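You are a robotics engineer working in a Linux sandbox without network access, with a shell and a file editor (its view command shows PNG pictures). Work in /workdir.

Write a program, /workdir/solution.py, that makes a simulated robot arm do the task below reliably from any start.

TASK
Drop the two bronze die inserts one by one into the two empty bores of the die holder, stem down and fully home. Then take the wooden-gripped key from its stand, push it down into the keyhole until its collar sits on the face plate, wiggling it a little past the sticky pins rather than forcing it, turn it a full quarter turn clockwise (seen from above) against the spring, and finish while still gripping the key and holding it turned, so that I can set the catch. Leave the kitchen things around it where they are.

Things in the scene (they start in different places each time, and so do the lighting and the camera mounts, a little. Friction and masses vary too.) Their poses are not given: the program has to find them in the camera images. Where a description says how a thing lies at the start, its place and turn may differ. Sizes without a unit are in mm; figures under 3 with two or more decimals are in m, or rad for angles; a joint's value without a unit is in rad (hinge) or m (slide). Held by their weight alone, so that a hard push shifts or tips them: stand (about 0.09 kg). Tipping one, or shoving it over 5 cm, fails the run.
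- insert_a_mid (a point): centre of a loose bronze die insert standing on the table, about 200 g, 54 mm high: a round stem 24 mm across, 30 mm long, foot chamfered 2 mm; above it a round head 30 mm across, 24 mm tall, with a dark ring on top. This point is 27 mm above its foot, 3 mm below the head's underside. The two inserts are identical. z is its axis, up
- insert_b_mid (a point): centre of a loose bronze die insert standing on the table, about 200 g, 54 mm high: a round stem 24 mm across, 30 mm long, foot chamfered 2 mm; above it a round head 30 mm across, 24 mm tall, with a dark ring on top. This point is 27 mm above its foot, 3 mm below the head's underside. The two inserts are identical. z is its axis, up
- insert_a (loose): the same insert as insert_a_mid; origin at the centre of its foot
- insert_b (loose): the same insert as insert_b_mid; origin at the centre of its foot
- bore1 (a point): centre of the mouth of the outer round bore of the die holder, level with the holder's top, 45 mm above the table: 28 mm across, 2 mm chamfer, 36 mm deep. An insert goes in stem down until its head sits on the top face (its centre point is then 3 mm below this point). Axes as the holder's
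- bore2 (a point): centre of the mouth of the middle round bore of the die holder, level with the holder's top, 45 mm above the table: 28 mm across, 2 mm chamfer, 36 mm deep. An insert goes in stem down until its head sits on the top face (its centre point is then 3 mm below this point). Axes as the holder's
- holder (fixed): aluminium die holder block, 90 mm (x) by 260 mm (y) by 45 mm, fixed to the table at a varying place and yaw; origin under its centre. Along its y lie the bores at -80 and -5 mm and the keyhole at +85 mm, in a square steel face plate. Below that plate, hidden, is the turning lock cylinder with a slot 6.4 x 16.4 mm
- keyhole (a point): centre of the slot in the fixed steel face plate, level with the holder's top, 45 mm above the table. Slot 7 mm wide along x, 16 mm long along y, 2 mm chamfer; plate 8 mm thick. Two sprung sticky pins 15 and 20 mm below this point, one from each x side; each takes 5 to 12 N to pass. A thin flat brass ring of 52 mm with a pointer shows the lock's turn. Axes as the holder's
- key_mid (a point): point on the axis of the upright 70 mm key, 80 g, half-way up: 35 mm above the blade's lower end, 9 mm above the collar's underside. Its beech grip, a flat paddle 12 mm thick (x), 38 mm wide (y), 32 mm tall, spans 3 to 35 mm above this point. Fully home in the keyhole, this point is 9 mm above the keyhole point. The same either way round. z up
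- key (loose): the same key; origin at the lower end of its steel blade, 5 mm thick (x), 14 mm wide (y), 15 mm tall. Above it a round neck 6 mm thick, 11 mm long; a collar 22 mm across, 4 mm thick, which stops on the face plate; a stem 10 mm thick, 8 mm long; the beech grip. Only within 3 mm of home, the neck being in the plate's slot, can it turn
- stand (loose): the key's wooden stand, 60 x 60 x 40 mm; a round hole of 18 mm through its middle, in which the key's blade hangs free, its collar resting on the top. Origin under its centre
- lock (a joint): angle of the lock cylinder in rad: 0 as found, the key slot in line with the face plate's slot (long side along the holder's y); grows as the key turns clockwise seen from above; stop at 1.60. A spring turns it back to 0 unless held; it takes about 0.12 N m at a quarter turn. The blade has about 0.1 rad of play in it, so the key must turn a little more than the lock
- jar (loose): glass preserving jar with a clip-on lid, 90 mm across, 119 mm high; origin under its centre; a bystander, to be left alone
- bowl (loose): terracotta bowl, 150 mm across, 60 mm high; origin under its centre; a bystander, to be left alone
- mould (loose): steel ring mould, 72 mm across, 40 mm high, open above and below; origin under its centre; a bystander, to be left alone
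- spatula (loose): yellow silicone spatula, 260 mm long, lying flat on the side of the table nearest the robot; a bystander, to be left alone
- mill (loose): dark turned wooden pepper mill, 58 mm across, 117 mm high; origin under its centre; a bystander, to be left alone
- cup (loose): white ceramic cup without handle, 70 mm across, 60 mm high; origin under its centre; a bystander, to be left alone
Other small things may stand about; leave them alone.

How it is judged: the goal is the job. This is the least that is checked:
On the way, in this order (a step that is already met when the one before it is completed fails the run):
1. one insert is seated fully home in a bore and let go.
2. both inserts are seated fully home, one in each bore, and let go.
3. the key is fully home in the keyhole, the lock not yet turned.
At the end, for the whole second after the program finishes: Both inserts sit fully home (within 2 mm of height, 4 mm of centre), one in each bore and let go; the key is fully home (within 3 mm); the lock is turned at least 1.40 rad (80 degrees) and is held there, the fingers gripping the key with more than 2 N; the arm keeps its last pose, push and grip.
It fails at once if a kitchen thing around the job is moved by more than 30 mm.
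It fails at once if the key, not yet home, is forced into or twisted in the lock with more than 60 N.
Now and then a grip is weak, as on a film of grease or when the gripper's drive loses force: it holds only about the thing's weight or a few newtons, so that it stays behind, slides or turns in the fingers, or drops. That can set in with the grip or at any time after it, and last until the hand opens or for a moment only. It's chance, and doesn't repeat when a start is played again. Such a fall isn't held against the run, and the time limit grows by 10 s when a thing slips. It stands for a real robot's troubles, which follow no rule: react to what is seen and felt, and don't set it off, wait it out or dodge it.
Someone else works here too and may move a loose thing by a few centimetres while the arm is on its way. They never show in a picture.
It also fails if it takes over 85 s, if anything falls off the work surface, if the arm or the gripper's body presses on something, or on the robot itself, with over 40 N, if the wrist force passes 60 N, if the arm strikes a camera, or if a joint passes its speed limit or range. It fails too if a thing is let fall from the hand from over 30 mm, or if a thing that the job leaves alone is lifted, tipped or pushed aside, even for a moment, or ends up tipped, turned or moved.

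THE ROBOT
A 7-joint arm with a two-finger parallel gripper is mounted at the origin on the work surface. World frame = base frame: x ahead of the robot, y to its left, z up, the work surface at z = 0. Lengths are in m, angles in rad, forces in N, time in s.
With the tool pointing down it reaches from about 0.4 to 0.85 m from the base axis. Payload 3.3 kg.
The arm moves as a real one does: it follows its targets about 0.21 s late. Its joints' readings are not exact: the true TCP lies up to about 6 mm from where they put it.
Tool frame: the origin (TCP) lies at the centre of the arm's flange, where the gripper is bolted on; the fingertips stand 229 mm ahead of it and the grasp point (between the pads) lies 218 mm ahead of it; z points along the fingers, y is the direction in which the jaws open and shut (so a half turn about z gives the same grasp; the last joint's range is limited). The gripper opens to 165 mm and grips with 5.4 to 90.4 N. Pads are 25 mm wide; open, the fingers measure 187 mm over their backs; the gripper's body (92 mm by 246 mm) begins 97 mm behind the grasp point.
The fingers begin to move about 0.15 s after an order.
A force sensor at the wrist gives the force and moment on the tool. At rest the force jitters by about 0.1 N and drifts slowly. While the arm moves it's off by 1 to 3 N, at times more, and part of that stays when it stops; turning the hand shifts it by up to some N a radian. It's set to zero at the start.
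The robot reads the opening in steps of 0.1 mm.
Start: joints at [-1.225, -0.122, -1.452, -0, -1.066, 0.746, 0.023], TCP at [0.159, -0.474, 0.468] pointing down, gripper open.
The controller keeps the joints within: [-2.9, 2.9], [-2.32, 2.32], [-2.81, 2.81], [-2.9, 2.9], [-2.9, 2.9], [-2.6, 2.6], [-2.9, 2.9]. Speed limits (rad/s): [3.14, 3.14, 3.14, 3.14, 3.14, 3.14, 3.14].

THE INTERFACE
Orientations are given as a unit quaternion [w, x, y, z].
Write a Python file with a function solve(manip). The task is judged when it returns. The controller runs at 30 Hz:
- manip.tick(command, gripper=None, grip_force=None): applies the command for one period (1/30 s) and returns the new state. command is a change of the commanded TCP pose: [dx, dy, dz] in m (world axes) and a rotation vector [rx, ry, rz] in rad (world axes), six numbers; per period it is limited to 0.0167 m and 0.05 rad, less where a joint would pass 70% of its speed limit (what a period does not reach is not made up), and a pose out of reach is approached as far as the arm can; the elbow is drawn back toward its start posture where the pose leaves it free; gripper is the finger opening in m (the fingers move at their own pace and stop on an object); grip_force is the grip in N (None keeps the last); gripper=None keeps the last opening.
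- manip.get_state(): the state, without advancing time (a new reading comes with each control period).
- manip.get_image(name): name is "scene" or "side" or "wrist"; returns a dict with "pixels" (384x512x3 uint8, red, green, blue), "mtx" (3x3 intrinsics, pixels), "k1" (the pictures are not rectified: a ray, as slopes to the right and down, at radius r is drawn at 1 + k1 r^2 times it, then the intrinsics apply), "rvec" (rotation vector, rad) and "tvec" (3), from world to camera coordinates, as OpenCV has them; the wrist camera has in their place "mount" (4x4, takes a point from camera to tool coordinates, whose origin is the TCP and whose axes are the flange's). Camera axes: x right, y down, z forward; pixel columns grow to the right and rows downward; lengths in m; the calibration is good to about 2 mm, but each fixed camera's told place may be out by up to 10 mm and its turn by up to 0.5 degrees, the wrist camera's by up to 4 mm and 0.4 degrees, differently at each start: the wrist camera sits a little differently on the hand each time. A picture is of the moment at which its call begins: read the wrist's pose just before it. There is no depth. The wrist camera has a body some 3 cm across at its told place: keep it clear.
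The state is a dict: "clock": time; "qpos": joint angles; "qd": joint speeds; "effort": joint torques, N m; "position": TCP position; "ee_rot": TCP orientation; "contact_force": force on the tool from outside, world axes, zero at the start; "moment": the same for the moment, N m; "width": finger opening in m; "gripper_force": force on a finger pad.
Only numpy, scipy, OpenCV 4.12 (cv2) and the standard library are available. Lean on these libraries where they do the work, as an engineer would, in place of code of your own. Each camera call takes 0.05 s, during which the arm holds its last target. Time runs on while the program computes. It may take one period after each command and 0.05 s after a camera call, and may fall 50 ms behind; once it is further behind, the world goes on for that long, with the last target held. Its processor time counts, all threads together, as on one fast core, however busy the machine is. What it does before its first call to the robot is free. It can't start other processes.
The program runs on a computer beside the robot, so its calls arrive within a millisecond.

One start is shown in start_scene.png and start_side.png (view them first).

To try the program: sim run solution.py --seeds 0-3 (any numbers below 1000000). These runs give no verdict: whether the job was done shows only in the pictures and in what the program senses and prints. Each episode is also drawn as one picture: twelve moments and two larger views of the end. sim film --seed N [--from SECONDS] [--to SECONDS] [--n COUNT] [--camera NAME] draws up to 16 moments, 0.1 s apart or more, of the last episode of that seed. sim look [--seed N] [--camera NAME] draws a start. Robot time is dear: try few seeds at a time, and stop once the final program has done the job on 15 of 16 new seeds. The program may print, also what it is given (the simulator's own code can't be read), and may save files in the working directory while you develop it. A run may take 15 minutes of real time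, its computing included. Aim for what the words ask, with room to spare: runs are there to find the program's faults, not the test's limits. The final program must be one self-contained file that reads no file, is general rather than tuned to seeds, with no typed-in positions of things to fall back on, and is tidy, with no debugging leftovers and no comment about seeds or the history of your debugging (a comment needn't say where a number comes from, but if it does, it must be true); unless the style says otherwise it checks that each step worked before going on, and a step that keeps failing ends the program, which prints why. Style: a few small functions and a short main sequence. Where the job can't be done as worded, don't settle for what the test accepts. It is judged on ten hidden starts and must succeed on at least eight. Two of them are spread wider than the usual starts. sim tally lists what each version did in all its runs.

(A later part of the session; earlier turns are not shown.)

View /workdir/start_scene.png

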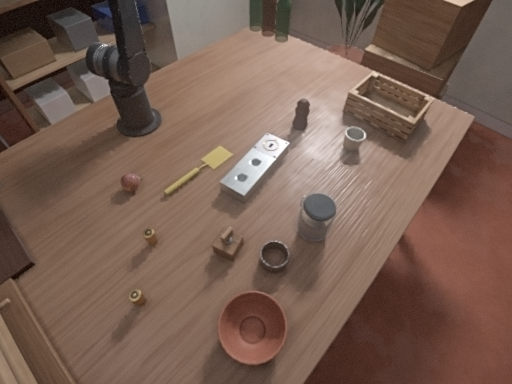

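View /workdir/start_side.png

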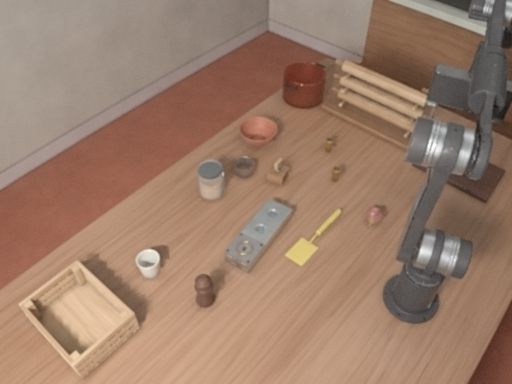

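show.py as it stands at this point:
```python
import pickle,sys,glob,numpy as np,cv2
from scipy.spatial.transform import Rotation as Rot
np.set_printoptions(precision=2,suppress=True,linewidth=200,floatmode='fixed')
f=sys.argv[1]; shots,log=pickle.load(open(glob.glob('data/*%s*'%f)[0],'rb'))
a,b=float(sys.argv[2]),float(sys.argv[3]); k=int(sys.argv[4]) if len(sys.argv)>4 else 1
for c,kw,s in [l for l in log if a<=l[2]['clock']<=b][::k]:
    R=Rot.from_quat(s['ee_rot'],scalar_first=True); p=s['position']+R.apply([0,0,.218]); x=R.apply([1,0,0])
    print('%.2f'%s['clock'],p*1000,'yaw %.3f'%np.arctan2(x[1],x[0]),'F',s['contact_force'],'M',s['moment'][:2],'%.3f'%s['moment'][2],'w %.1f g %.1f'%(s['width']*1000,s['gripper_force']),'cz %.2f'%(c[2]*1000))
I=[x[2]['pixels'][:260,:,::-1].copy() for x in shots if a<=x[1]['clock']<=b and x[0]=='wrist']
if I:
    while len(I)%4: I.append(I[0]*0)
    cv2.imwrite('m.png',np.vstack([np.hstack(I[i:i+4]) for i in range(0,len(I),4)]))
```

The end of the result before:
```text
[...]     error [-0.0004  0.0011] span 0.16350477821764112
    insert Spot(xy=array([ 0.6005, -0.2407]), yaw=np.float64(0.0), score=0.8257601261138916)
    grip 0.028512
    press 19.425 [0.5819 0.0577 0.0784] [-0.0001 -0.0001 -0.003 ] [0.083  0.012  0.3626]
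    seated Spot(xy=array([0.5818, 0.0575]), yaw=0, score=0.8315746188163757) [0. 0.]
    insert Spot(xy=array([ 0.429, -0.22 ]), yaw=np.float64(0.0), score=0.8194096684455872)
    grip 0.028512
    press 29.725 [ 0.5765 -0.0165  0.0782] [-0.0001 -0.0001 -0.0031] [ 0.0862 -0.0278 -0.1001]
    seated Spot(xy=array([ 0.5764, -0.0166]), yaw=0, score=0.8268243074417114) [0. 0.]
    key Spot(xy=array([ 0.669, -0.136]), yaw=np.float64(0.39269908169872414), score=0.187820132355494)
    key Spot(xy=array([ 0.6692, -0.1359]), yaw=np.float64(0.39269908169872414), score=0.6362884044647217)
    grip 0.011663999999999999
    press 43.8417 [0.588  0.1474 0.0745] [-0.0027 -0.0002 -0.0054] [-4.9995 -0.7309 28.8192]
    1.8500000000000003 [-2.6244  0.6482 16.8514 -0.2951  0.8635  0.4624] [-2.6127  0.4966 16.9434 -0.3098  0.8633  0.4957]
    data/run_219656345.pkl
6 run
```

```bash
cd /workdir; python3 show.py 219420856 42.5 53 5; python3 show.py 219409840 30.5 34 4; python3 show.py 219409840 42 45 4;  python3 show.py 219409840 6 45 1000; ls pics | grep film
```

View /workdir/m.png

```text
42.52 [458.67 334.97 101.73] yaw -1.289 F [-1.77  3.24 -0.65] M [0.01 0.01] -0.038 w 12.0 g 9.4 cz -0.27
42.69 [458.68 334.98 100.41] yaw -1.289 F [-2.13  3.03 -0.55] M [0.02 0.01] -0.036 w 12.0 g 9.4 cz -0.27
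42.86 [458.68 334.98  99.07] yaw -1.289 F [-2.29  2.75 -0.69] M [0.02 0.01] -0.045 w 12.0 g 9.4 cz -0.27
43.02 [458.68 334.98  97.74] yaw -1.289 F [-2.39  2.79 -0.52] M [0.01 0.01] -0.033 w 12.0 g 9.4 cz -0.27
43.19 [458.68 334.98  96.41] yaw -1.289 F [-2.13  3.19 -0.74] M [0.01 0.01] -0.036 w 12.0 g 9.4 cz -0.27
43.36 [458.68 334.98  95.08] yaw -1.289 F [-2.12  3.18 -0.66] M [0.01 0.01] -0.034 w 12.0 g 9.4 cz -0.27
43.52 [458.68 334.98  93.74] yaw -1.289 F [-1.98  3.08 -0.62] M [ 0.01 -0.00] -0.035 w 12.0 g 9.4 cz -0.27
43.69 [458.68 334.98  92.41] yaw -1.289 F [-2.05  2.62 -0.83] M [0.02 0.00] -0.032 w 12.0 g 9.4 cz -0.27
43.86 [458.68 334.98  91.07] yaw -1.289 F [-1.74  2.84 -0.68] M [0.01 0.01] -0.028 w 12.0 g 9.4 cz -0.27
44.02 [458.68 334.98  89.74] yaw -1.289 F [-1.92  3.08 -0.40] M [0.01 0.01] -0.032 w 12.0 g 9.4 cz -0.27
44.19 [458.68 334.98  88.41] yaw -1.289 F [-2.06  2.82 -0.35] M [0.01 0.00] -0.037 w 12.0 g 9.4 cz -0.27
44.36 [458.63 334.91  87.13] yaw -1.289 F [-2.04  2.92 -0.06] M [0.01 0.03] -0.037 w 12.0 g 9.4 cz -0.27
44.52 [458.63 334.87  86.07] yaw -1.290 F [-2.14  3.07  1.12] M [0.01 0.03] -0.036 w 12.0 g 9.4 cz -0.27
44.69 [458.64 334.86  84.70] yaw -1.290 F [-2.09  3.00  0.62] M [0.00 0.03] -0.038 w 12.0 g 9.4 cz -0.27
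44.86 [458.64 334.86  83.20] yaw -1.290 F [-1.81  2.41  0.91] M [0.01 0.03] -0.035 w 12.0 g 9.4 cz -0.27
45.02 [458.64 334.86  81.78] yaw -1.290 F [-1.90  2.96  1.07] M [0.00 0.03] -0.031 w 12.0 g 9.4 cz -0.27
45.19 [458.64 334.86  80.42] yaw -1.290 F [-2.20  3.07  1.11] M [0.00 0.03] -0.030 w 12.0 g 9.4 cz -0.27
45.36 [458.64 334.86  79.08] yaw -1.290 F [-1.83  3.16  1.34] M [-0.00  0.03] -0.029 w 12.0 g 9.4 cz -0.27
45.52 [458.64 334.87  77.75] yaw -1.289 F [-1.97  2.97  1.09] M [0.00 0.02] -0.036 w 12.0 g 9.4 cz -0.27
45.69 [458.62 334.84  76.44] yaw -1.289 F [-2.15  2.76  1.50] M [-0.00  0.02] -0.041 w 11.7 g 70.0 cz -0.27
45.86 [458.63 334.85  75.38] yaw -1.289 F [-2.07  2.86  2.89] M [-0.01  0.02] -0.034 w 11.7 g 70.0 cz -0.27
46.02 [458.91 334.97  74.24] yaw -1.279 F [-2.17  2.96  2.70] M [0.00 0.02] -0.036 w 11.7 g 70.0 cz -0.27
46.19 [459.08 335.07  72.30] yaw -1.270 F [-2.25  2.66  1.49] M [-0.01 -0.02] -0.033 w 11.7 g 70.0 cz -0.27
46.36 [459.19 335.13  70.79] yaw -1.280 F [-1.90  3.00  1.29] M [ 0.01 -0.00] -0.032 w 11.7 g 70.0 cz -0.27
46.52 [459.18 335.13  69.58] yaw -1.286 F [-2.31  3.05  1.67] M [ 0.03 -0.03] -0.033 w 11.7 g 70.0 cz -0.00
46.69 [459.19 335.13  68.71] yaw -1.288 F [-1.56  3.13  1.00] M [ 0.02 -0.05] -0.038 w 11.7 g 70.0 cz 0.00
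46.86 [459.22 335.15  68.12] yaw -1.297 F [-1.81  3.16  1.17] M [ 0.02 -0.04] -0.022 w 11.7 g 70.0 cz 0.00
47.02 [459.25 335.18  67.88] yaw -1.352 F [-2.22  3.28  1.32] M [ 0.05 -0.05] -0.024 w 11.7 g 70.0 cz 0.00
47.19 [459.39 335.23  67.79] yaw -1.470 F [-1.41  3.43  0.47] M [ 0.06 -0.14] 0.013 w 11.7 g 70.0 cz 0.00
47.36 [459.52 335.22  67.79] yaw -1.641 F [-1.00  3.41  1.31] M [ 0.07 -0.19] 0.020 w 11.7 g 70.0 cz -0.00
47.52 [459.68 335.18  67.80] yaw -1.851 F [0.53 3.99 0.44] M [ 0.10 -0.24] 0.022 w 11.7 g 70.0 cz 0.00
47.69 [459.85 335.10  67.80] yaw -2.078 F [-0.16  3.86  0.32] M [ 0.11 -0.25] 0.033 w 11.7 g 70.0 cz 0.00
47.86 [459.98 334.96  67.80] yaw -2.305 F [0.94 3.65 0.81] M [ 0.08 -0.23] 0.050 w 11.7 g 70.0 cz 0.00
48.02 [460.11 334.81  67.81] yaw -2.511 F [1.44 3.20 1.18] M [ 0.12 -0.22] 0.052 w 11.7 g 70.0 cz 0.00
48.19 [460.18 334.70  67.81] yaw -2.677 F [ 2.26  3.40 -0.11] M [ 0.11 -0.22] 0.060 w 11.7 g 70.0 cz 0.00
48.36 [460.23 334.62  67.80] yaw -2.782 F [1.06 3.01 0.36] M [ 0.10 -0.18] 0.062 w 11.7 g 70.0 cz 0.00
48.52 [460.24 334.59  67.80] yaw -2.833 F [1.73 2.60 0.68] M [ 0.08 -0.17] 0.068 w 11.7 g 70.0 cz 0.00
48.69 [460.25 334.57  67.80] yaw -2.868 F [1.16 2.78 0.27] M [ 0.07 -0.15] 0.075 w 11.7 g 70.0 cz 0.00
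48.86 [460.21 334.62  67.80] yaw -2.899 F [2.30 1.41 0.56] M [-0.26 -0.39] 0.080 w 11.7 g 70.0 cz 0.00
49.02 [460.18 334.62  67.81] yaw -2.928 F [2.90 0.62 0.50] M [-0.33 -0.49] 0.082 w 11.7 g 70.0 cz 0.00
49.19 [460.17 334.62  67.82] yaw -2.958 F [ 3.07  1.00 -0.37] M [-0.28 -0.57] 0.080 w 11.7 g 70.0 cz 0.00
49.36 [460.16 334.60  67.82] yaw -2.987 F [ 3.12  1.26 -0.83] M [-0.25 -0.63] 0.090 w 11.7 g 70.0 cz 0.00
49.52 [460.11 334.62  67.83] yaw -3.017 F [ 4.19  0.14 -0.59] M [-0.49 -0.88] 0.093 w 11.7 g 70.0 cz 0.00
49.69 [460.07 334.64  67.83] yaw -3.047 F [ 5.20 -0.81 -0.74] M [-0.72 -1.13] 0.130 w 11.7 g 70.0 cz 0.00
49.86 [460.06 334.62  67.83] yaw -3.076 F [ 5.55 -1.03 -0.12] M [-0.78 -1.21] 0.233 w 11.7 g 70.0 cz 0.00
50.02 [460.04 334.58  67.83] yaw -3.105 F [ 5.32 -0.74 -0.30] M [-0.85 -1.20] 0.336 w 11.7 g 70.0 cz 0.00
50.19 [460.03 334.57  67.83] yaw -3.126 F [ 5.42 -1.42 -0.20] M [-0.89 -1.26] 0.417 w 11.7 g 70.1 cz 0.00
50.36 [460.03 334.57  67.83] yaw -3.133 F [ 5.53 -1.66  0.07] M [-0.92 -1.26] 0.439 w 11.7 g 70.1 cz 0.00
50.52 [460.03 334.56  67.83] yaw -3.135 F [ 5.54 -1.42  0.13] M [-0.92 -1.26] 0.448 w 11.7 g 70.1 cz 0.00
50.69 [460.03 334.56  67.83] yaw -3.136 F [ 5.58 -1.41  0.19] M [-0.91 -1.26] 0.453 w 11.7 g 70.1 cz 0.00
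50.86 [460.04 334.56  67.83] yaw -3.136 F [ 5.57 -1.48  0.09] M [-0.91 -1.26] 0.449 w 11.7 g 70.1 cz 0.00
51.02 [460.03 334.56  67.83] yaw -3.136 F [ 5.79 -1.37  0.02] M [-0.91 -1.26] 0.450 w 11.7 g 70.1 cz 0.00
51.19 [460.03 334.56  67.83] yaw -3.136 F [ 5.92 -1.48  0.16] M [-0.92 -1.26] 0.447 w 11.7 g 70.1 cz 0.00
51.36 [460.03 334.56  67.83] yaw -3.136 F [ 5.62 -1.75  0.09] M [-0.93 -1.26] 0.447 w 11.7 g 70.1 cz 0.00
30.52 [685.68  87.98  98.11] yaw -1.361 F [-1.15  0.62 -0.09] M [-0.01 -0.02] -0.006 w 0.4 g 0.0 cz 0.00
30.65 [685.80  88.16  97.12] yaw -1.361 F [-1.49  0.50 -0.01] M [-0.01 -0.01] -0.001 w 0.4 g 0.0 cz 0.00
30.78 [685.77  88.27  96.62] yaw -1.361 F [-1.31  0.53 -0.10] M [-0.01 -0.01] -0.018 w 0.4 g 0.0 cz 0.00
30.92 [685.79  88.31  96.34] yaw -1.361 F [-1.03  0.42 -0.16] M [-0.02 -0.01] -0.005 w 0.4 g 0.0 cz 0.00
31.05 [685.85  88.33  96.19] yaw -1.361 F [-1.12  0.40 -0.22] M [-0.01 -0.01] -0.008 w 0.4 g 0.0 cz 0.00
31.18 [685.94  88.34  95.92] yaw -1.361 F [-1.23  0.23  0.02] M [-0.01 -0.02] -0.010 w 0.4 g 0.0 cz -0.59
31.32 [685.70  88.31  94.46] yaw -1.361 F [-0.93  0.02  0.20] M [-0.00 -0.01] -0.015 w 0.4 g 0.0 cz -0.60
31.45 [685.28  88.25  92.28] yaw -1.361 F [-0.91  0.65 -0.05] M [-0.01 -0.02] -0.013 w 0.4 g 0.0 cz -0.58
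31.58 [684.96  88.20  89.92] yaw -1.361 F [-1.29  0.22 -0.09] M [-0.01 -0.01] -0.008 w 0.4 g 0.0 cz -0.60
31.72 [685.21  88.23  87.65] yaw -1.361 F [-1.07  0.68  0.11] M [-0.01 -0.01] -0.015 w 0.4 g 0.0 cz -0.59
31.85 [685.33  88.25  85.33] yaw -1.361 F [-0.86  0.84 -0.19] M [-0.01 -0.01] -0.019 w 0.4 g 0.0 cz -0.59
31.98 [685.40  88.26  82.98] yaw -1.361 F [-1.21  0.82 -0.23] M [-0.00 -0.02] -0.013 w 0.4 g 0.0 cz -0.60
32.12 [685.43  88.27  80.60] yaw -1.361 F [-1.46  0.46 -0.39] M [-0.00 -0.02] -0.011 w 0.4 g 0.0 cz -0.60
32.25 [685.45  88.27  78.22] yaw -1.361 F [-1.26  0.57 -0.07] M [-0.01 -0.01] -0.019 w 0.4 g 0.0 cz 0.00
32.38 [685.44  88.22  76.10] yaw -1.361 F [-1.25  0.96  0.22] M [-0.01 -0.01] -0.002 w 0.4 g 0.0 cz -1.46
32.52 [685.67  88.22  73.07] yaw -1.361 F [-1.18  0.71  0.56] M [-0.01 -0.01] -0.008 w 0.4 g 0.0 cz -1.82
32.65 [685.53  88.20  67.52] yaw -1.361 F [-1.50  0.40 -0.41] M [-0.01 -0.02] -0.013 w 0.4 g 0.0 cz -0.76
32.78 [685.22  88.16  62.25] yaw -1.361 F [-0.73  0.38 -0.30] M [-0.01 -0.01] -0.010 w 0.4 g 0.0 cz -0.00
32.92 [685.33  88.17  60.00] yaw -1.361 F [-1.64  0.47 -0.05] M [-0.01 -0.01] -0.009 w 0.4 g 0.0 cz -0.00
33.05 [685.51  88.20  59.41] yaw -1.361 F [-1.29  0.58  0.27] M [-0.00 -0.01] -0.007 w 0.4 g 0.0 cz -0.00
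33.18 [685.58  88.21  59.22] yaw -1.361 F [-1.26  0.76  0.13] M [-0.01 -0.01] -0.011 w 1.4 g 0.0 cz -0.00
33.32 [685.64  88.22  59.14] yaw -1.361 F [-1.27  0.78 -0.14] M [-0.01 -0.01] -0.011 w 29.2 g 0.0 cz -0.00
33.45 [685.70  88.22  59.08] yaw -1.361 F [-1.03  0.46 -0.03] M [-0.00 -0.01] -0.005 w 46.8 g 0.0 cz -0.00
33.58 [685.74  88.23  59.03] yaw -1.361 F [-1.30  0.73  0.09] M [-0.01 -0.01] -0.004 w 48.0 g 0.0 cz -0.00
33.72 [685.76  88.23  59.00] yaw -1.361 F [-1.34  0.68  0.16] M [-0.00 -0.02] -0.010 w 48.0 g 0.0 cz 5.04
33.85 [683.21  87.86  61.77] yaw -1.361 F [-2.39  0.55 -2.72] M [-0.01 -0.00] -0.012 w 48.0 g 0.0 cz 8.92
33.98 [682.46  87.69  83.72] yaw -1.361 F [-0.93 -0.42 -1.32] M [-0.02  0.02] -0.009 w 48.0 g 0.0 cz 7.63
42.01 [651.19 247.02 111.76] yaw -1.362 F [-1.36  0.55 -1.38] M [-0.01 -0.00] -0.007 w 11.7 g 70.0 cz 0.00
42.14 [651.79 247.39 108.20] yaw -1.361 F [-1.54  0.37 -0.97] M [ 0.00 -0.02] -0.003 w 11.7 g 70.0 cz 0.00
42.27 [651.92 247.62 107.15] yaw -1.361 F [-1.23  0.32 -0.59] M [-0.00 -0.01] -0.004 w 11.7 g 70.0 cz 0.00
42.41 [651.82 247.69 106.64] yaw -1.361 F [-1.03  0.32 -0.39] M [-0.01 -0.01] -0.006 w 11.7 g 70.0 cz 0.00
42.54 [651.76 247.72 106.34] yaw -1.361 F [-1.14  0.56 -0.55] M [-0.01 -0.01] -0.012 w 11.7 g 70.0 cz 0.00
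42.67 [651.74 247.72 106.17] yaw -1.361 F [-1.05  0.32 -0.43] M [-0.00 -0.01] -0.006 w 11.7 g 70.0 cz 0.00
42.81 [651.76 247.73 106.08] yaw -1.361 F [-1.03  0.44 -0.51] M [-0.00 -0.01] -0.015 w 11.7 g 70.0 cz 0.00
42.94 [651.82 247.75 105.98] yaw -1.361 F [-0.87  0.43 -0.53] M [-0.01 -0.01] -0.004 w 11.7 g 70.0 cz -0.27
43.08 [651.70 247.70 105.30] yaw -1.361 F [-1.35  0.62 -0.60] M [-0.00 -0.01] -0.006 w 11.7 g 70.0 cz -0.27
43.21 [651.53 247.64 104.32] yaw -1.361 F [-1.09  0.73 -0.67] M [-0.00 -0.01] -0.013 w 11.7 g 70.0 cz -0.27
43.34 [651.36 247.57 103.27] yaw -1.361 F [-1.16  0.87 -0.84] M [-0.00 -0.01] -0.005 w 11.7 g 70.0 cz -0.27
43.48 [651.38 247.58 102.22] yaw -1.361 F [-0.77  0.71 -0.64] M [-0.00 -0.00] -0.013 w 11.7 g 70.0 cz -0.27
43.61 [651.48 247.61 101.20] yaw -1.361 F [-0.87  0.70 -0.63] M [-0.00 -0.01] -0.013 w 11.7 g 70.0 cz -0.27
43.74 [651.49 247.62 100.89] yaw -1.361 F [-1.25  0.87  2.86] M [0.00 0.02] -0.019 w 11.7 g 70.0 cz -0.27
43.88 [651.50 247.63 100.66] yaw -1.361 F [-1.15  0.66  6.79] M [-0.03  0.13] -0.012 w 11.7 g 70.0 cz -0.27
44.01 [651.62 247.66 100.43] yaw -1.369 F [-2.18  0.32  9.77] M [-0.07  0.30] -0.012 w 11.7 g 70.0 cz -0.27
44.14 [651.78 247.70 100.22] yaw -1.382 F [-2.73  0.66 13.04] M [-0.13  0.48] -0.033 w 11.7 g 70.0 cz -0.27
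44.27 [651.78 247.73 100.01] yaw -1.376 F [-3.58  0.77 16.54] M [-0.23  0.71] -0.037 w 11.7 g 70.0 cz -0.27
44.41 [651.67 247.74  99.76] yaw -1.356 F [-5.00  0.38 20.73] M [-0.33  0.96] -0.051 w 11.7 g 70.0 cz -0.27
44.54 [651.66 247.77  99.48] yaw -1.349 F [-5.57 -0.12 25.16] M [-0.43  1.17] -0.054 w 11.7 g 70.0 cz -0.13
44.67 [651.78 247.82  99.28] yaw -1.364 F [-5.41  0.19 26.52] M [-0.49  1.16] -0.052 w 11.7 g 70.0 cz -0.05
44.81 [651.87 247.86  99.17] yaw -1.380 F [-5.20  0.04 27.04] M [-0.52  1.08] -0.058 w 11.7 g 70.0 cz -0.01
44.94 [651.79 247.86  99.12] yaw -1.377 F [-5.21 -0.44 26.77] M [-0.53  1.02] -0.053 w 11.7 g 70.0 cz 0.75
6.02 [544.99 412.63 264.74] yaw 1.602 F [-1.37  0.55  1.04] M [0.09 0.09] -0.007 w 30.0 g 0.0 cz -9.19
39.81 [ 614.41 -286.32  176.13] yaw -2.018 F [-0.71  1.18 -0.01] M [0.02 0.00] -0.006 w 11.7 g 70.0 cz -0.00
film_12_1.png
film_12_10.png
film_12_2.png
film_12_3.png
film_12_4.png
film_12_5.png
film_12_6.png
film_12_7.png
film_12_8.png
film_12_9.png
film_13_0.png
film_19_1.png
film_19_2.png
film_19_3.png
film_19_4.png
film_19_5.png
film_19_6.png
film_2_0.png
```

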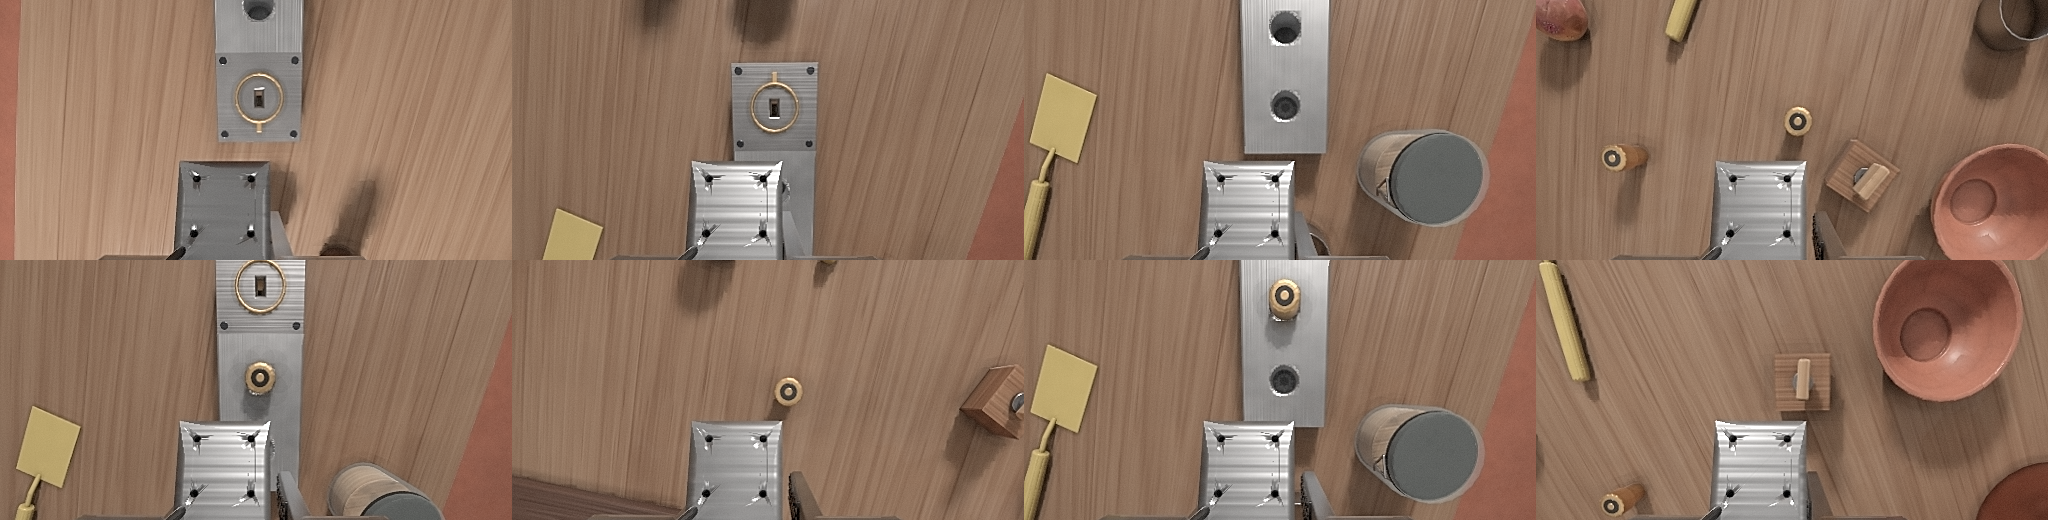

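```bash
cd /workdir; python3 show.py 219409840 26.9 29 1; python3 - <<'E'
import pickle,glob,numpy as np
for f in sorted(glob.glob('data/run*')):
    shots,log=pickle.load(open(f,'rb')); p=None; out=[]
    for c,k,s in log:
        g=round(s['gripper_force']/3)
        if g!=p: out.append('%.1f:%.0f(%.1f)'%(s['clock'],s['gripper_force'],s['width']*1000))
        p=g
    print(f,' '.join(out))
E
python3 show.py 219387540 45 52 5
```

```text
26.92 [ 358.14 -337.51   45.72] yaw -1.361 F [-1.38  0.44  0.12] M [-0.01 -0.01] -0.012 w 48.0 g 0.0 cz 0.00
26.95 [ 358.12 -337.47   45.60] yaw -1.361 F [-1.35  0.43  0.11] M [-0.01 -0.01] -0.008 w 48.0 g 0.0 cz 0.00
26.98 [ 358.11 -337.44   45.50] yaw -1.361 F [-1.33  0.67 -0.02] M [-0.01 -0.01] -0.006 w 48.0 g 0.0 cz 0.00
27.02 [ 358.10 -337.42   45.42] yaw -1.361 F [-1.34  0.38 -0.17] M [-0.01 -0.01] -0.011 w 48.0 g 0.0 cz 0.00
27.05 [ 358.09 -337.39   45.35] yaw -1.361 F [-1.18  0.51  0.07] M [-0.01 -0.01] -0.004 w 48.0 g 0.0 cz 0.00
27.08 [ 358.09 -337.38   45.29] yaw -1.361 F [-1.22  0.63  0.02] M [-0.01 -0.01] -0.006 w 47.0 g 0.0 cz 0.00
27.12 [ 358.09 -337.37   45.24] yaw -1.361 F [-1.34  0.46  0.09] M [-0.01 -0.02] -0.015 w 42.2 g 0.0 cz 0.00
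27.15 [ 358.09 -337.36   45.20] yaw -1.361 F [-1.21  0.42 -0.13] M [-0.01 -0.02] -0.005 w 35.4 g 0.0 cz 0.00
27.18 [ 357.90 -337.31   45.18] yaw -1.361 F [-1.24  1.13 -2.29] M [-0.00 -0.04] -0.006 w 28.7 g 50.4 cz 0.00
27.22 [ 357.94 -337.37   45.13] yaw -1.361 F [-0.93  0.84  0.24] M [ 0.08 -0.06] -0.013 w 28.5 g 49.9 cz 0.00
27.25 [ 357.96 -337.34   45.12] yaw -1.360 F [-1.11  0.57  0.74] M [0.01 0.01] -0.000 w 28.5 g 49.9 cz 0.00
27.28 [ 357.96 -337.34   45.12] yaw -1.360 F [-1.20  0.80  0.50] M [ 0.03 -0.02] -0.011 w 28.5 g 49.9 cz 0.00
27.32 [ 357.96 -337.34   45.12] yaw -1.360 F [-1.16  0.59  0.86] M [ 0.01 -0.02] -0.007 w 28.5 g 49.9 cz 1.20
27.35 [ 357.96 -337.34   45.12] yaw -1.360 F [-1.17  0.53  0.43] M [ 0.02 -0.01] -0.013 w 28.5 g 49.9 cz 3.43
27.38 [ 357.93 -337.34   45.11] yaw -1.360 F [-1.44  0.31 -0.83] M [-0.06  0.06] -0.010 w 28.5 g 50.0 cz 5.37
27.42 [ 357.78 -337.28   45.09] yaw -1.361 F [-1.65  0.65 -0.97] M [ 0.01 -0.04] -0.000 w 28.9 g 15.7 cz 7.04
27.45 [ 357.48 -337.07   45.29] yaw -1.361 F [-0.28  0.06 -2.71] M [-0.05 -0.26] -0.010 w 29.2 g 7.1 cz 8.43
27.48 [ 356.87 -336.51   46.57] yaw -1.361 F [-0.30  0.30 -3.17] M [ 0.00 -0.23] -0.009 w 29.2 g 5.8 cz 9.54
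27.52 [ 356.35 -335.94   49.36] yaw -1.361 F [-0.52  1.18 -3.36] M [ 0.03 -0.19] -0.014 w 29.2 g 5.5 cz 10.37
27.55 [ 356.20 -335.63   53.67] yaw -1.360 F [-0.91  0.97 -2.92] M [ 0.07 -0.19] -0.001 w 29.1 g 5.4 cz 10.93
27.58 [ 356.21 -335.68   59.41] yaw -1.358 F [-1.30  0.22 -3.31] M [-0.00 -0.07] -0.011 w 28.9 g 5.4 cz 11.20
27.62 [ 356.38 -335.86   66.39] yaw -1.358 F [-1.79 -0.01 -2.84] M [-0.01 -0.00] -0.001 w 27.6 g 0.0 cz 11.20
27.65 [ 356.74 -336.19   74.44] yaw -1.359 F [-2.33 -0.13 -1.71] M [-0.01 -0.01] -0.010 w 13.9 g 0.0 cz 10.93
27.68 [ 357.24 -336.64   83.22] yaw -1.360 F [-0.71  0.32 -1.51] M [-0.03 -0.03] -0.016 w 6.9 g 0.0 cz 10.37
27.72 [ 357.70 -337.05   92.50] yaw -1.361 F [-0.81  1.45 -0.03] M [-0.03 -0.04] -0.014 w 3.5 g 0.0 cz 9.54
27.75 [ 358.06 -337.37  102.10] yaw -1.361 F [-1.25  1.47 -0.24] M [-0.02 -0.02] -0.015 w 1.7 g 0.0 cz 8.43
27.78 [ 358.36 -337.65  111.83] yaw -1.361 F [-0.65 -0.29  0.12] M [-0.02 -0.02] -0.012 w 0.9 g 0.0 cz 7.04
27.82 [ 358.61 -337.88  121.49] yaw -1.361 F [-1.42 -0.58 -0.26] M [-0.01 -0.03] -0.015 w 0.4 g 0.0 cz 5.37
27.85 [ 358.84 -338.08  130.84] yaw -1.361 F [-2.10 -0.09  0.45] M [-0.01 -0.02] -0.012 w 0.4 g 0.0 cz 3.43
27.88 [ 359.02 -338.25  139.63] yaw -1.361 F [-1.65  0.18  1.21] M [-0.02 -0.02] -0.007 w 0.4 g 0.0 cz 1.20
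27.92 [ 359.16 -338.38  147.60] yaw -1.361 F [-1.33  0.72  0.90] M [-0.02 -0.02] -0.013 w 0.4 g 0.0 cz -0.00
27.95 [ 359.26 -338.46  154.52] yaw -1.361 F [-0.87  1.01  1.68] M [-0.03 -0.02] -0.018 w 0.4 g 0.0 cz -0.00
27.98 [ 359.29 -338.43  160.24] yaw -1.361 F [-0.42  0.46  1.68] M [-0.03 -0.03] -0.010 w 0.4 g 0.0 cz -0.00
28.02 [ 359.20 -338.22  164.78] yaw -1.362 F [-0.76  0.46  1.48] M [-0.02 -0.02] -0.017 w 0.4 g 0.0 cz -0.00
28.05 [ 359.01 -337.87  168.29] yaw -1.363 F [-1.54 -0.48  0.84] M [-0.02 -0.02] -0.009 w 0.4 g 0.0 cz -0.00
28.08 [ 358.78 -337.43  170.94] yaw -1.364 F [-2.27 -0.45  1.36] M [-0.08  0.04] -0.013 w 0.4 g 0.0 cz -0.00
28.12 [ 358.91 -336.53  172.93] yaw -1.366 F [-3.25 -1.54  0.93] M [-0.20  0.16] -0.011 w 0.4 g 0.0 cz -0.00
28.15 [ 360.48 -334.15  174.43] yaw -1.366 F [-3.24 -1.92  0.33] M [-0.19  0.15] -0.006 w 0.4 g 0.0 cz -0.00
28.18 [ 362.69 -331.08  175.52] yaw -1.365 F [-1.76 -0.10  0.49] M [-0.05  0.01] -0.005 w 0.4 g 0.0 cz -0.00
28.22 [ 365.00 -327.90  176.38] yaw -1.365 F [-1.85 -1.63  0.40] M [-0.13  0.08] -0.015 w 0.4 g 0.0 cz -0.00
28.25 [ 367.90 -324.05  177.04] yaw -1.364 F [-0.66 -0.89 -0.17] M [-0.08  0.05] -0.002 w 0.4 g 0.0 cz -0.00
28.28 [ 371.31 -319.67  177.56] yaw -1.364 F [-1.88 -0.75  0.37] M [-0.09  0.05] -0.011 w 0.4 g 0.0 cz -0.00
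28.32 [ 375.18 -314.76  177.96] yaw -1.363 F [-1.94 -0.94  0.63] M [-0.09  0.05] -0.011 w 0.4 g 0.0 cz -0.00
28.35 [ 379.50 -309.30  178.25] yaw -1.362 F [-1.92 -0.86  1.33] M [-0.09  0.04] -0.006 w 0.4 g 0.0 cz -0.00
28.38 [ 384.26 -303.30  178.47] yaw -1.362 F [-1.52  0.12  0.76] M [-0.08  0.05] -0.014 w 0.4 g 0.0 cz -0.00
28.42 [ 389.44 -296.78  178.72] yaw -1.361 F [-1.23 -0.46 -0.06] M [-0.10  0.02] 0.003 w 0.4 g 0.0 cz -0.00
28.45 [ 394.97 -289.70  179.16] yaw -1.360 F [-0.97  0.20 -0.56] M [-0.09  0.03] -0.003 w 0.4 g 0.0 cz -0.00
28.48 [ 400.84 -282.12  179.66] yaw -1.360 F [-1.08  1.32  0.60] M [-0.08  0.03] -0.010 w 0.4 g 0.0 cz -0.00
28.52 [ 407.01 -274.03  180.02] yaw -1.360 F [-0.47  0.45  0.04] M [-0.08  0.02] -0.004 w 0.4 g 0.0 cz -0.00
28.55 [ 413.42 -265.46  180.23] yaw -1.360 F [-1.65  0.64  0.81] M [-0.07  0.04] -0.018 w 0.4 g 0.0 cz -0.00
28.58 [ 420.16 -256.50  180.37] yaw -1.360 F [-1.12  0.48 -0.11] M [-0.06  0.03] -0.010 w 0.4 g 0.0 cz -0.00
28.62 [ 427.23 -247.20  180.49] yaw -1.360 F [-0.28 -0.20 -0.91] M [-0.06  0.03] -0.012 w 0.4 g 0.0 cz -0.00
28.65 [ 434.63 -237.59  180.58] yaw -1.360 F [-0.96 -0.39 -0.22] M [-0.05  0.03] -0.006 w 0.4 g 0.0 cz -0.00
28.68 [ 442.35 -227.70  180.66] yaw -1.360 F [ 0.20  0.49 -0.52] M [-0.05  0.02] -0.008 w 0.4 g 0.0 cz -0.00
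28.72 [ 450.36 -217.57  180.73] yaw -1.360 F [ 0.88 -0.09  0.25] M [-0.05  0.02] -0.009 w 0.4 g 0.0 cz -0.00
28.75 [ 458.63 -207.19  180.80] yaw -1.359 F [-0.90  0.69 -0.14] M [-0.04  0.01] -0.013 w 0.4 g 0.0 cz -0.00
28.78 [ 467.07 -196.57  180.87] yaw -1.359 F [-0.48  0.86  0.12] M [-0.04  0.01] -0.005 w 0.4 g 0.0 cz -0.00
28.82 [ 475.67 -185.74  180.94] yaw -1.359 F [-0.50  0.45  0.28] M [-0.05  0.01] -0.009 w 0.4 g 0.0 cz -0.00
28.85 [ 484.40 -174.71  181.00] yaw -1.359 F [-1.23  0.88  0.34] M [-0.04  0.00] -0.010 w 0.4 g 0.0 cz -0.00
28.88 [ 493.25 -163.54  181.07] yaw -1.359 F [-1.35  1.38 -0.97] M [-0.03 -0.01] -0.009 w 0.4 g 0.0 cz -0.00
28.92 [ 502.20 -152.25  181.14] yaw -1.359 F [-1.45  1.10 -0.69] M [-0.02 -0.01] -0.011 w 0.4 g 0.0 cz -0.00
28.95 [ 511.24 -140.89  181.20] yaw -1.359 F [-1.20  0.38 -0.09] M [-0.02 -0.01] -0.011 w 0.4 g 0.0 cz -0.00
28.98 [ 520.36 -129.48  181.27] yaw -1.359 F [-0.22  0.76  1.05] M [-0.02 -0.01] -0.010 w 0.4 g 0.0 cz -0.00
data/run_219018464.pkl 0.0:0(165.2) 15.0:50(28.7) 23.0:0(29.5) 28.5:51(28.7) 36.2:0(29.5) 42.2:70(11.7)
data/run_219376232.pkl 0.0:0(165.2) 14.9:50(28.7) 19.7:0(29.5) 25.6:50(28.7) 31.2:0(29.5) 36.3:70(11.7)
data/run_219387540.pkl 0.0:0(165.2) 15.3:50(28.7) 20.7:0(29.5) 27.0:50(28.7) 32.8:0(29.5) 38.6:70(11.7)
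data/run_219409840.pkl 0.0:0(165.2) 15.5:51(28.7) 21.1:0(29.5) 27.2:50(28.7) 27.4:16(28.9) 27.4:7(29.2) 27.6:0(27.6) 38.9:70(11.7)
data/run_219420856.pkl 0.0:0(165.2) 15.2:50(28.7) 20.6:0(29.5) 26.5:51(28.7) 32.0:0(29.5) 37.8:70(11.7) 37.9:39(11.9) 38.0:14(12.0) 38.0:10(12.0) 45.7:70(11.7)
data/run_219656345.pkl 0.0:0(165.2) 15.2:51(28.7) 20.3:0(29.5) 25.6:51(28.7) 30.6:0(29.5) 35.8:70(11.7)
data/run_219660644.pkl 0.0:0(165.2) 15.8:50(28.7) 21.7:0(29.6) 27.2:50(28.7) 32.2:0(29.5) 37.6:70(11.7)
45.00 [478.50 296.85  88.76] yaw -1.512 F [-1.05  0.78 -0.21] M [0.36 0.02] -0.003 w 11.7 g 69.9 cz -0.27
45.17 [478.45 296.87  87.39] yaw -1.512 F [-0.86  0.21 -0.52] M [0.24 0.02] -0.007 w 11.7 g 69.9 cz -0.27
45.33 [478.41 296.89  86.13] yaw -1.512 F [-0.95  0.02 -0.01] M [0.12 0.09] -0.008 w 11.7 g 69.9 cz -0.27
45.50 [478.40 296.89  85.10] yaw -1.511 F [-1.51  0.01  1.43] M [0.10 0.11] -0.007 w 11.7 g 69.9 cz -0.27
45.67 [478.40 296.90  83.97] yaw -1.511 F [-1.02 -0.43  2.55] M [0.09 0.10] 0.000 w 11.7 g 69.9 cz -0.27
45.83 [478.59 296.92  82.91] yaw -1.515 F [-0.92 -0.57  3.26] M [-0.01  0.07] 0.003 w 11.7 g 69.9 cz -0.27
46.00 [478.84 296.97  81.04] yaw -1.530 F [-0.60 -0.79  2.23] M [-0.04 -0.00] -0.002 w 11.7 g 69.9 cz -0.27
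46.17 [478.96 297.02  79.31] yaw -1.526 F [-1.02 -0.56  1.05] M [-0.02  0.01] -0.012 w 11.7 g 69.9 cz -0.27
46.33 [478.97 297.02  78.06] yaw -1.517 F [-0.89 -0.33  1.26] M [-0.01  0.00] -0.010 w 11.7 g 69.9 cz -0.27
46.50 [478.97 297.02  76.87] yaw -1.514 F [-0.55 -0.71  1.01] M [-0.01  0.01] -0.003 w 11.7 g 69.9 cz -0.27
46.67 [478.96 297.04  75.60] yaw -1.513 F [-0.78 -0.82  1.15] M [-0.04 -0.01] -0.008 w 11.7 g 69.9 cz -0.27
46.83 [478.94 297.08  74.55] yaw -1.512 F [-0.91 -0.79  3.99] M [-0.03 -0.00] -0.013 w 11.7 g 69.9 cz -0.27
47.00 [478.97 297.05  74.49] yaw -1.498 F [-2.04 -1.08 10.18] M [-0.17  0.29] -0.055 w 11.7 g 69.9 cz -0.27
47.17 [478.97 297.07  74.44] yaw -1.503 F [-3.00 -2.09 16.03] M [-0.38  0.59] -0.008 w 11.7 g 69.9 cz -0.27
47.33 [479.00 297.12  74.38] yaw -1.522 F [-4.58 -3.22 22.70] M [-0.64  0.87] 0.084 w 11.7 g 69.9 cz -0.23
47.50 [479.01 297.11  74.32] yaw -1.516 F [-5.37 -3.56 29.33] M [-0.77  1.16] -0.012 w 11.8 g 69.9 cz 0.08
47.67 [479.00 297.10  74.33] yaw -1.498 F [-5.31 -3.45 29.15] M [-0.67  1.11] -0.142 w 11.7 g 69.9 cz 0.10
47.83 [478.97 297.08  74.34] yaw -1.502 F [-4.32 -2.89 27.42] M [-0.60  0.89] -0.052 w 11.7 g 69.9 cz 0.74
48.00 [478.98 297.09  74.37] yaw -1.504 F [-4.17 -3.11 24.11] M [-0.63  0.90] 0.005 w 11.7 g 69.9 cz 0.00
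48.17 [478.99 297.10  74.43] yaw -1.514 F [-3.30 -2.33 17.11] M [-0.42  0.57] 0.079 w 11.7 g 69.9 cz -0.00
48.33 [479.05 297.19  74.43] yaw -1.570 F [-2.69 -1.63 16.26] M [-0.33  0.49] 0.071 w 11.7 g 69.9 cz 0.00
48.50 [479.08 297.34  74.44] yaw -1.687 F [-2.46 -1.64 15.15] M [-0.36  0.40] 0.120 w 11.7 g 69.9 cz -0.00
48.67 [479.14 297.30  74.44] yaw -1.859 F [-2.57 -2.35 15.39] M [-0.39  0.38] 0.131 w 11.7 g 69.9 cz 0.00
48.83 [479.21 297.22  74.44] yaw -2.068 F [-1.50 -1.78 15.37] M [-0.39  0.37] 0.147 w 11.7 g 69.9 cz -0.00
49.00 [479.27 297.11  74.44] yaw -2.296 F [-1.97 -2.37 15.07] M [-0.39  0.38] 0.162 w 11.7 g 69.9 cz -0.00
49.17 [479.32 297.02  74.44] yaw -2.522 F [-1.99 -1.57 14.99] M [-0.40  0.41] 0.175 w 11.7 g 69.9 cz 0.00
49.33 [479.33 296.92  74.43] yaw -2.728 F [-2.02 -1.50 16.06] M [-0.41  0.42] 0.182 w 11.7 g 69.9 cz 0.00
49.50 [479.33 296.84  74.43] yaw -2.893 F [-2.59 -0.86 15.82] M [-0.41  0.46] 0.193 w 11.7 g 69.9 cz 0.00
49.67 [479.32 296.79  74.44] yaw -2.999 F [-2.74 -1.71 15.68] M [-0.43  0.49] 0.193 w 11.7 g 69.9 cz 0.00
49.83 [479.31 296.77  74.44] yaw -3.049 F [-2.28 -1.61 15.47] M [-0.43  0.49] 0.196 w 11.7 g 69.9 cz 0.00
50.00 [479.31 296.75  74.44] yaw -3.083 F [-2.13 -1.41 15.43] M [-0.43  0.49] 0.200 w 11.7 g 69.9 cz 0.00
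50.17 [479.31 296.74  74.44] yaw -3.114 F [-2.12 -1.62 15.94] M [-0.44  0.50] 0.206 w 11.7 g 69.9 cz 0.00
50.33 [479.30 296.73  74.44] yaw 3.139 F [-2.46 -1.33 15.58] M [-0.44  0.52] 0.203 w 11.7 g 69.9 cz 0.00
50.50 [479.30 296.71  74.44] yaw 3.109 F [-2.47 -1.58 16.11] M [-0.44  0.52] 0.210 w 11.7 g 69.9 cz 0.00
50.67 [479.29 296.70  74.44] yaw 3.079 F [-2.35 -1.22 15.89] M [-0.43  0.53] 0.210 w 11.7 g 69.9 cz 0.00
50.83 [479.29 296.69  74.44] yaw 3.049 F [-2.36 -1.66 15.98] M [-0.45  0.53] 0.204 w 11.7 g 69.9 cz 0.00
51.00 [479.28 296.68  74.43] yaw 3.019 F [-2.66 -1.35 15.57] M [-0.45  0.54] 0.231 w 11.7 g 69.9 cz 0.00
51.17 [479.27 296.66  74.44] yaw 2.990 F [-2.61 -1.66 16.13] M [-0.49  0.53] 0.343 w 11.7 g 70.0 cz 0.00
51.33 [479.26 296.65  74.44] yaw 2.961 F [-2.12 -1.97 16.24] M [-0.54  0.52] 0.458 w 11.7 g 70.0 cz 0.00
51.50 [479.25 296.64  74.44] yaw 2.944 F [-2.06 -1.59 15.93] M [-0.56  0.51] 0.530 w 11.7 g 70.0 cz 0.00
51.67 [479.25 296.63  74.44] yaw 2.938 F [-2.14 -2.11 15.64] M [-0.57  0.51] 0.547 w 11.7 g 70.0 cz 0.00
51.83 [479.25 296.63  74.44] yaw 2.936 F [-2.10 -1.89 15.86] M [-0.58  0.50] 0.545 w 11.7 g 70.0 cz 0.00
52.00 [479.25 296.63  74.44] yaw 2.936 F [-2.18 -1.83 15.92] M [-0.58  0.51] 0.551 w 11.7 g 70.0 cz 0.00
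```

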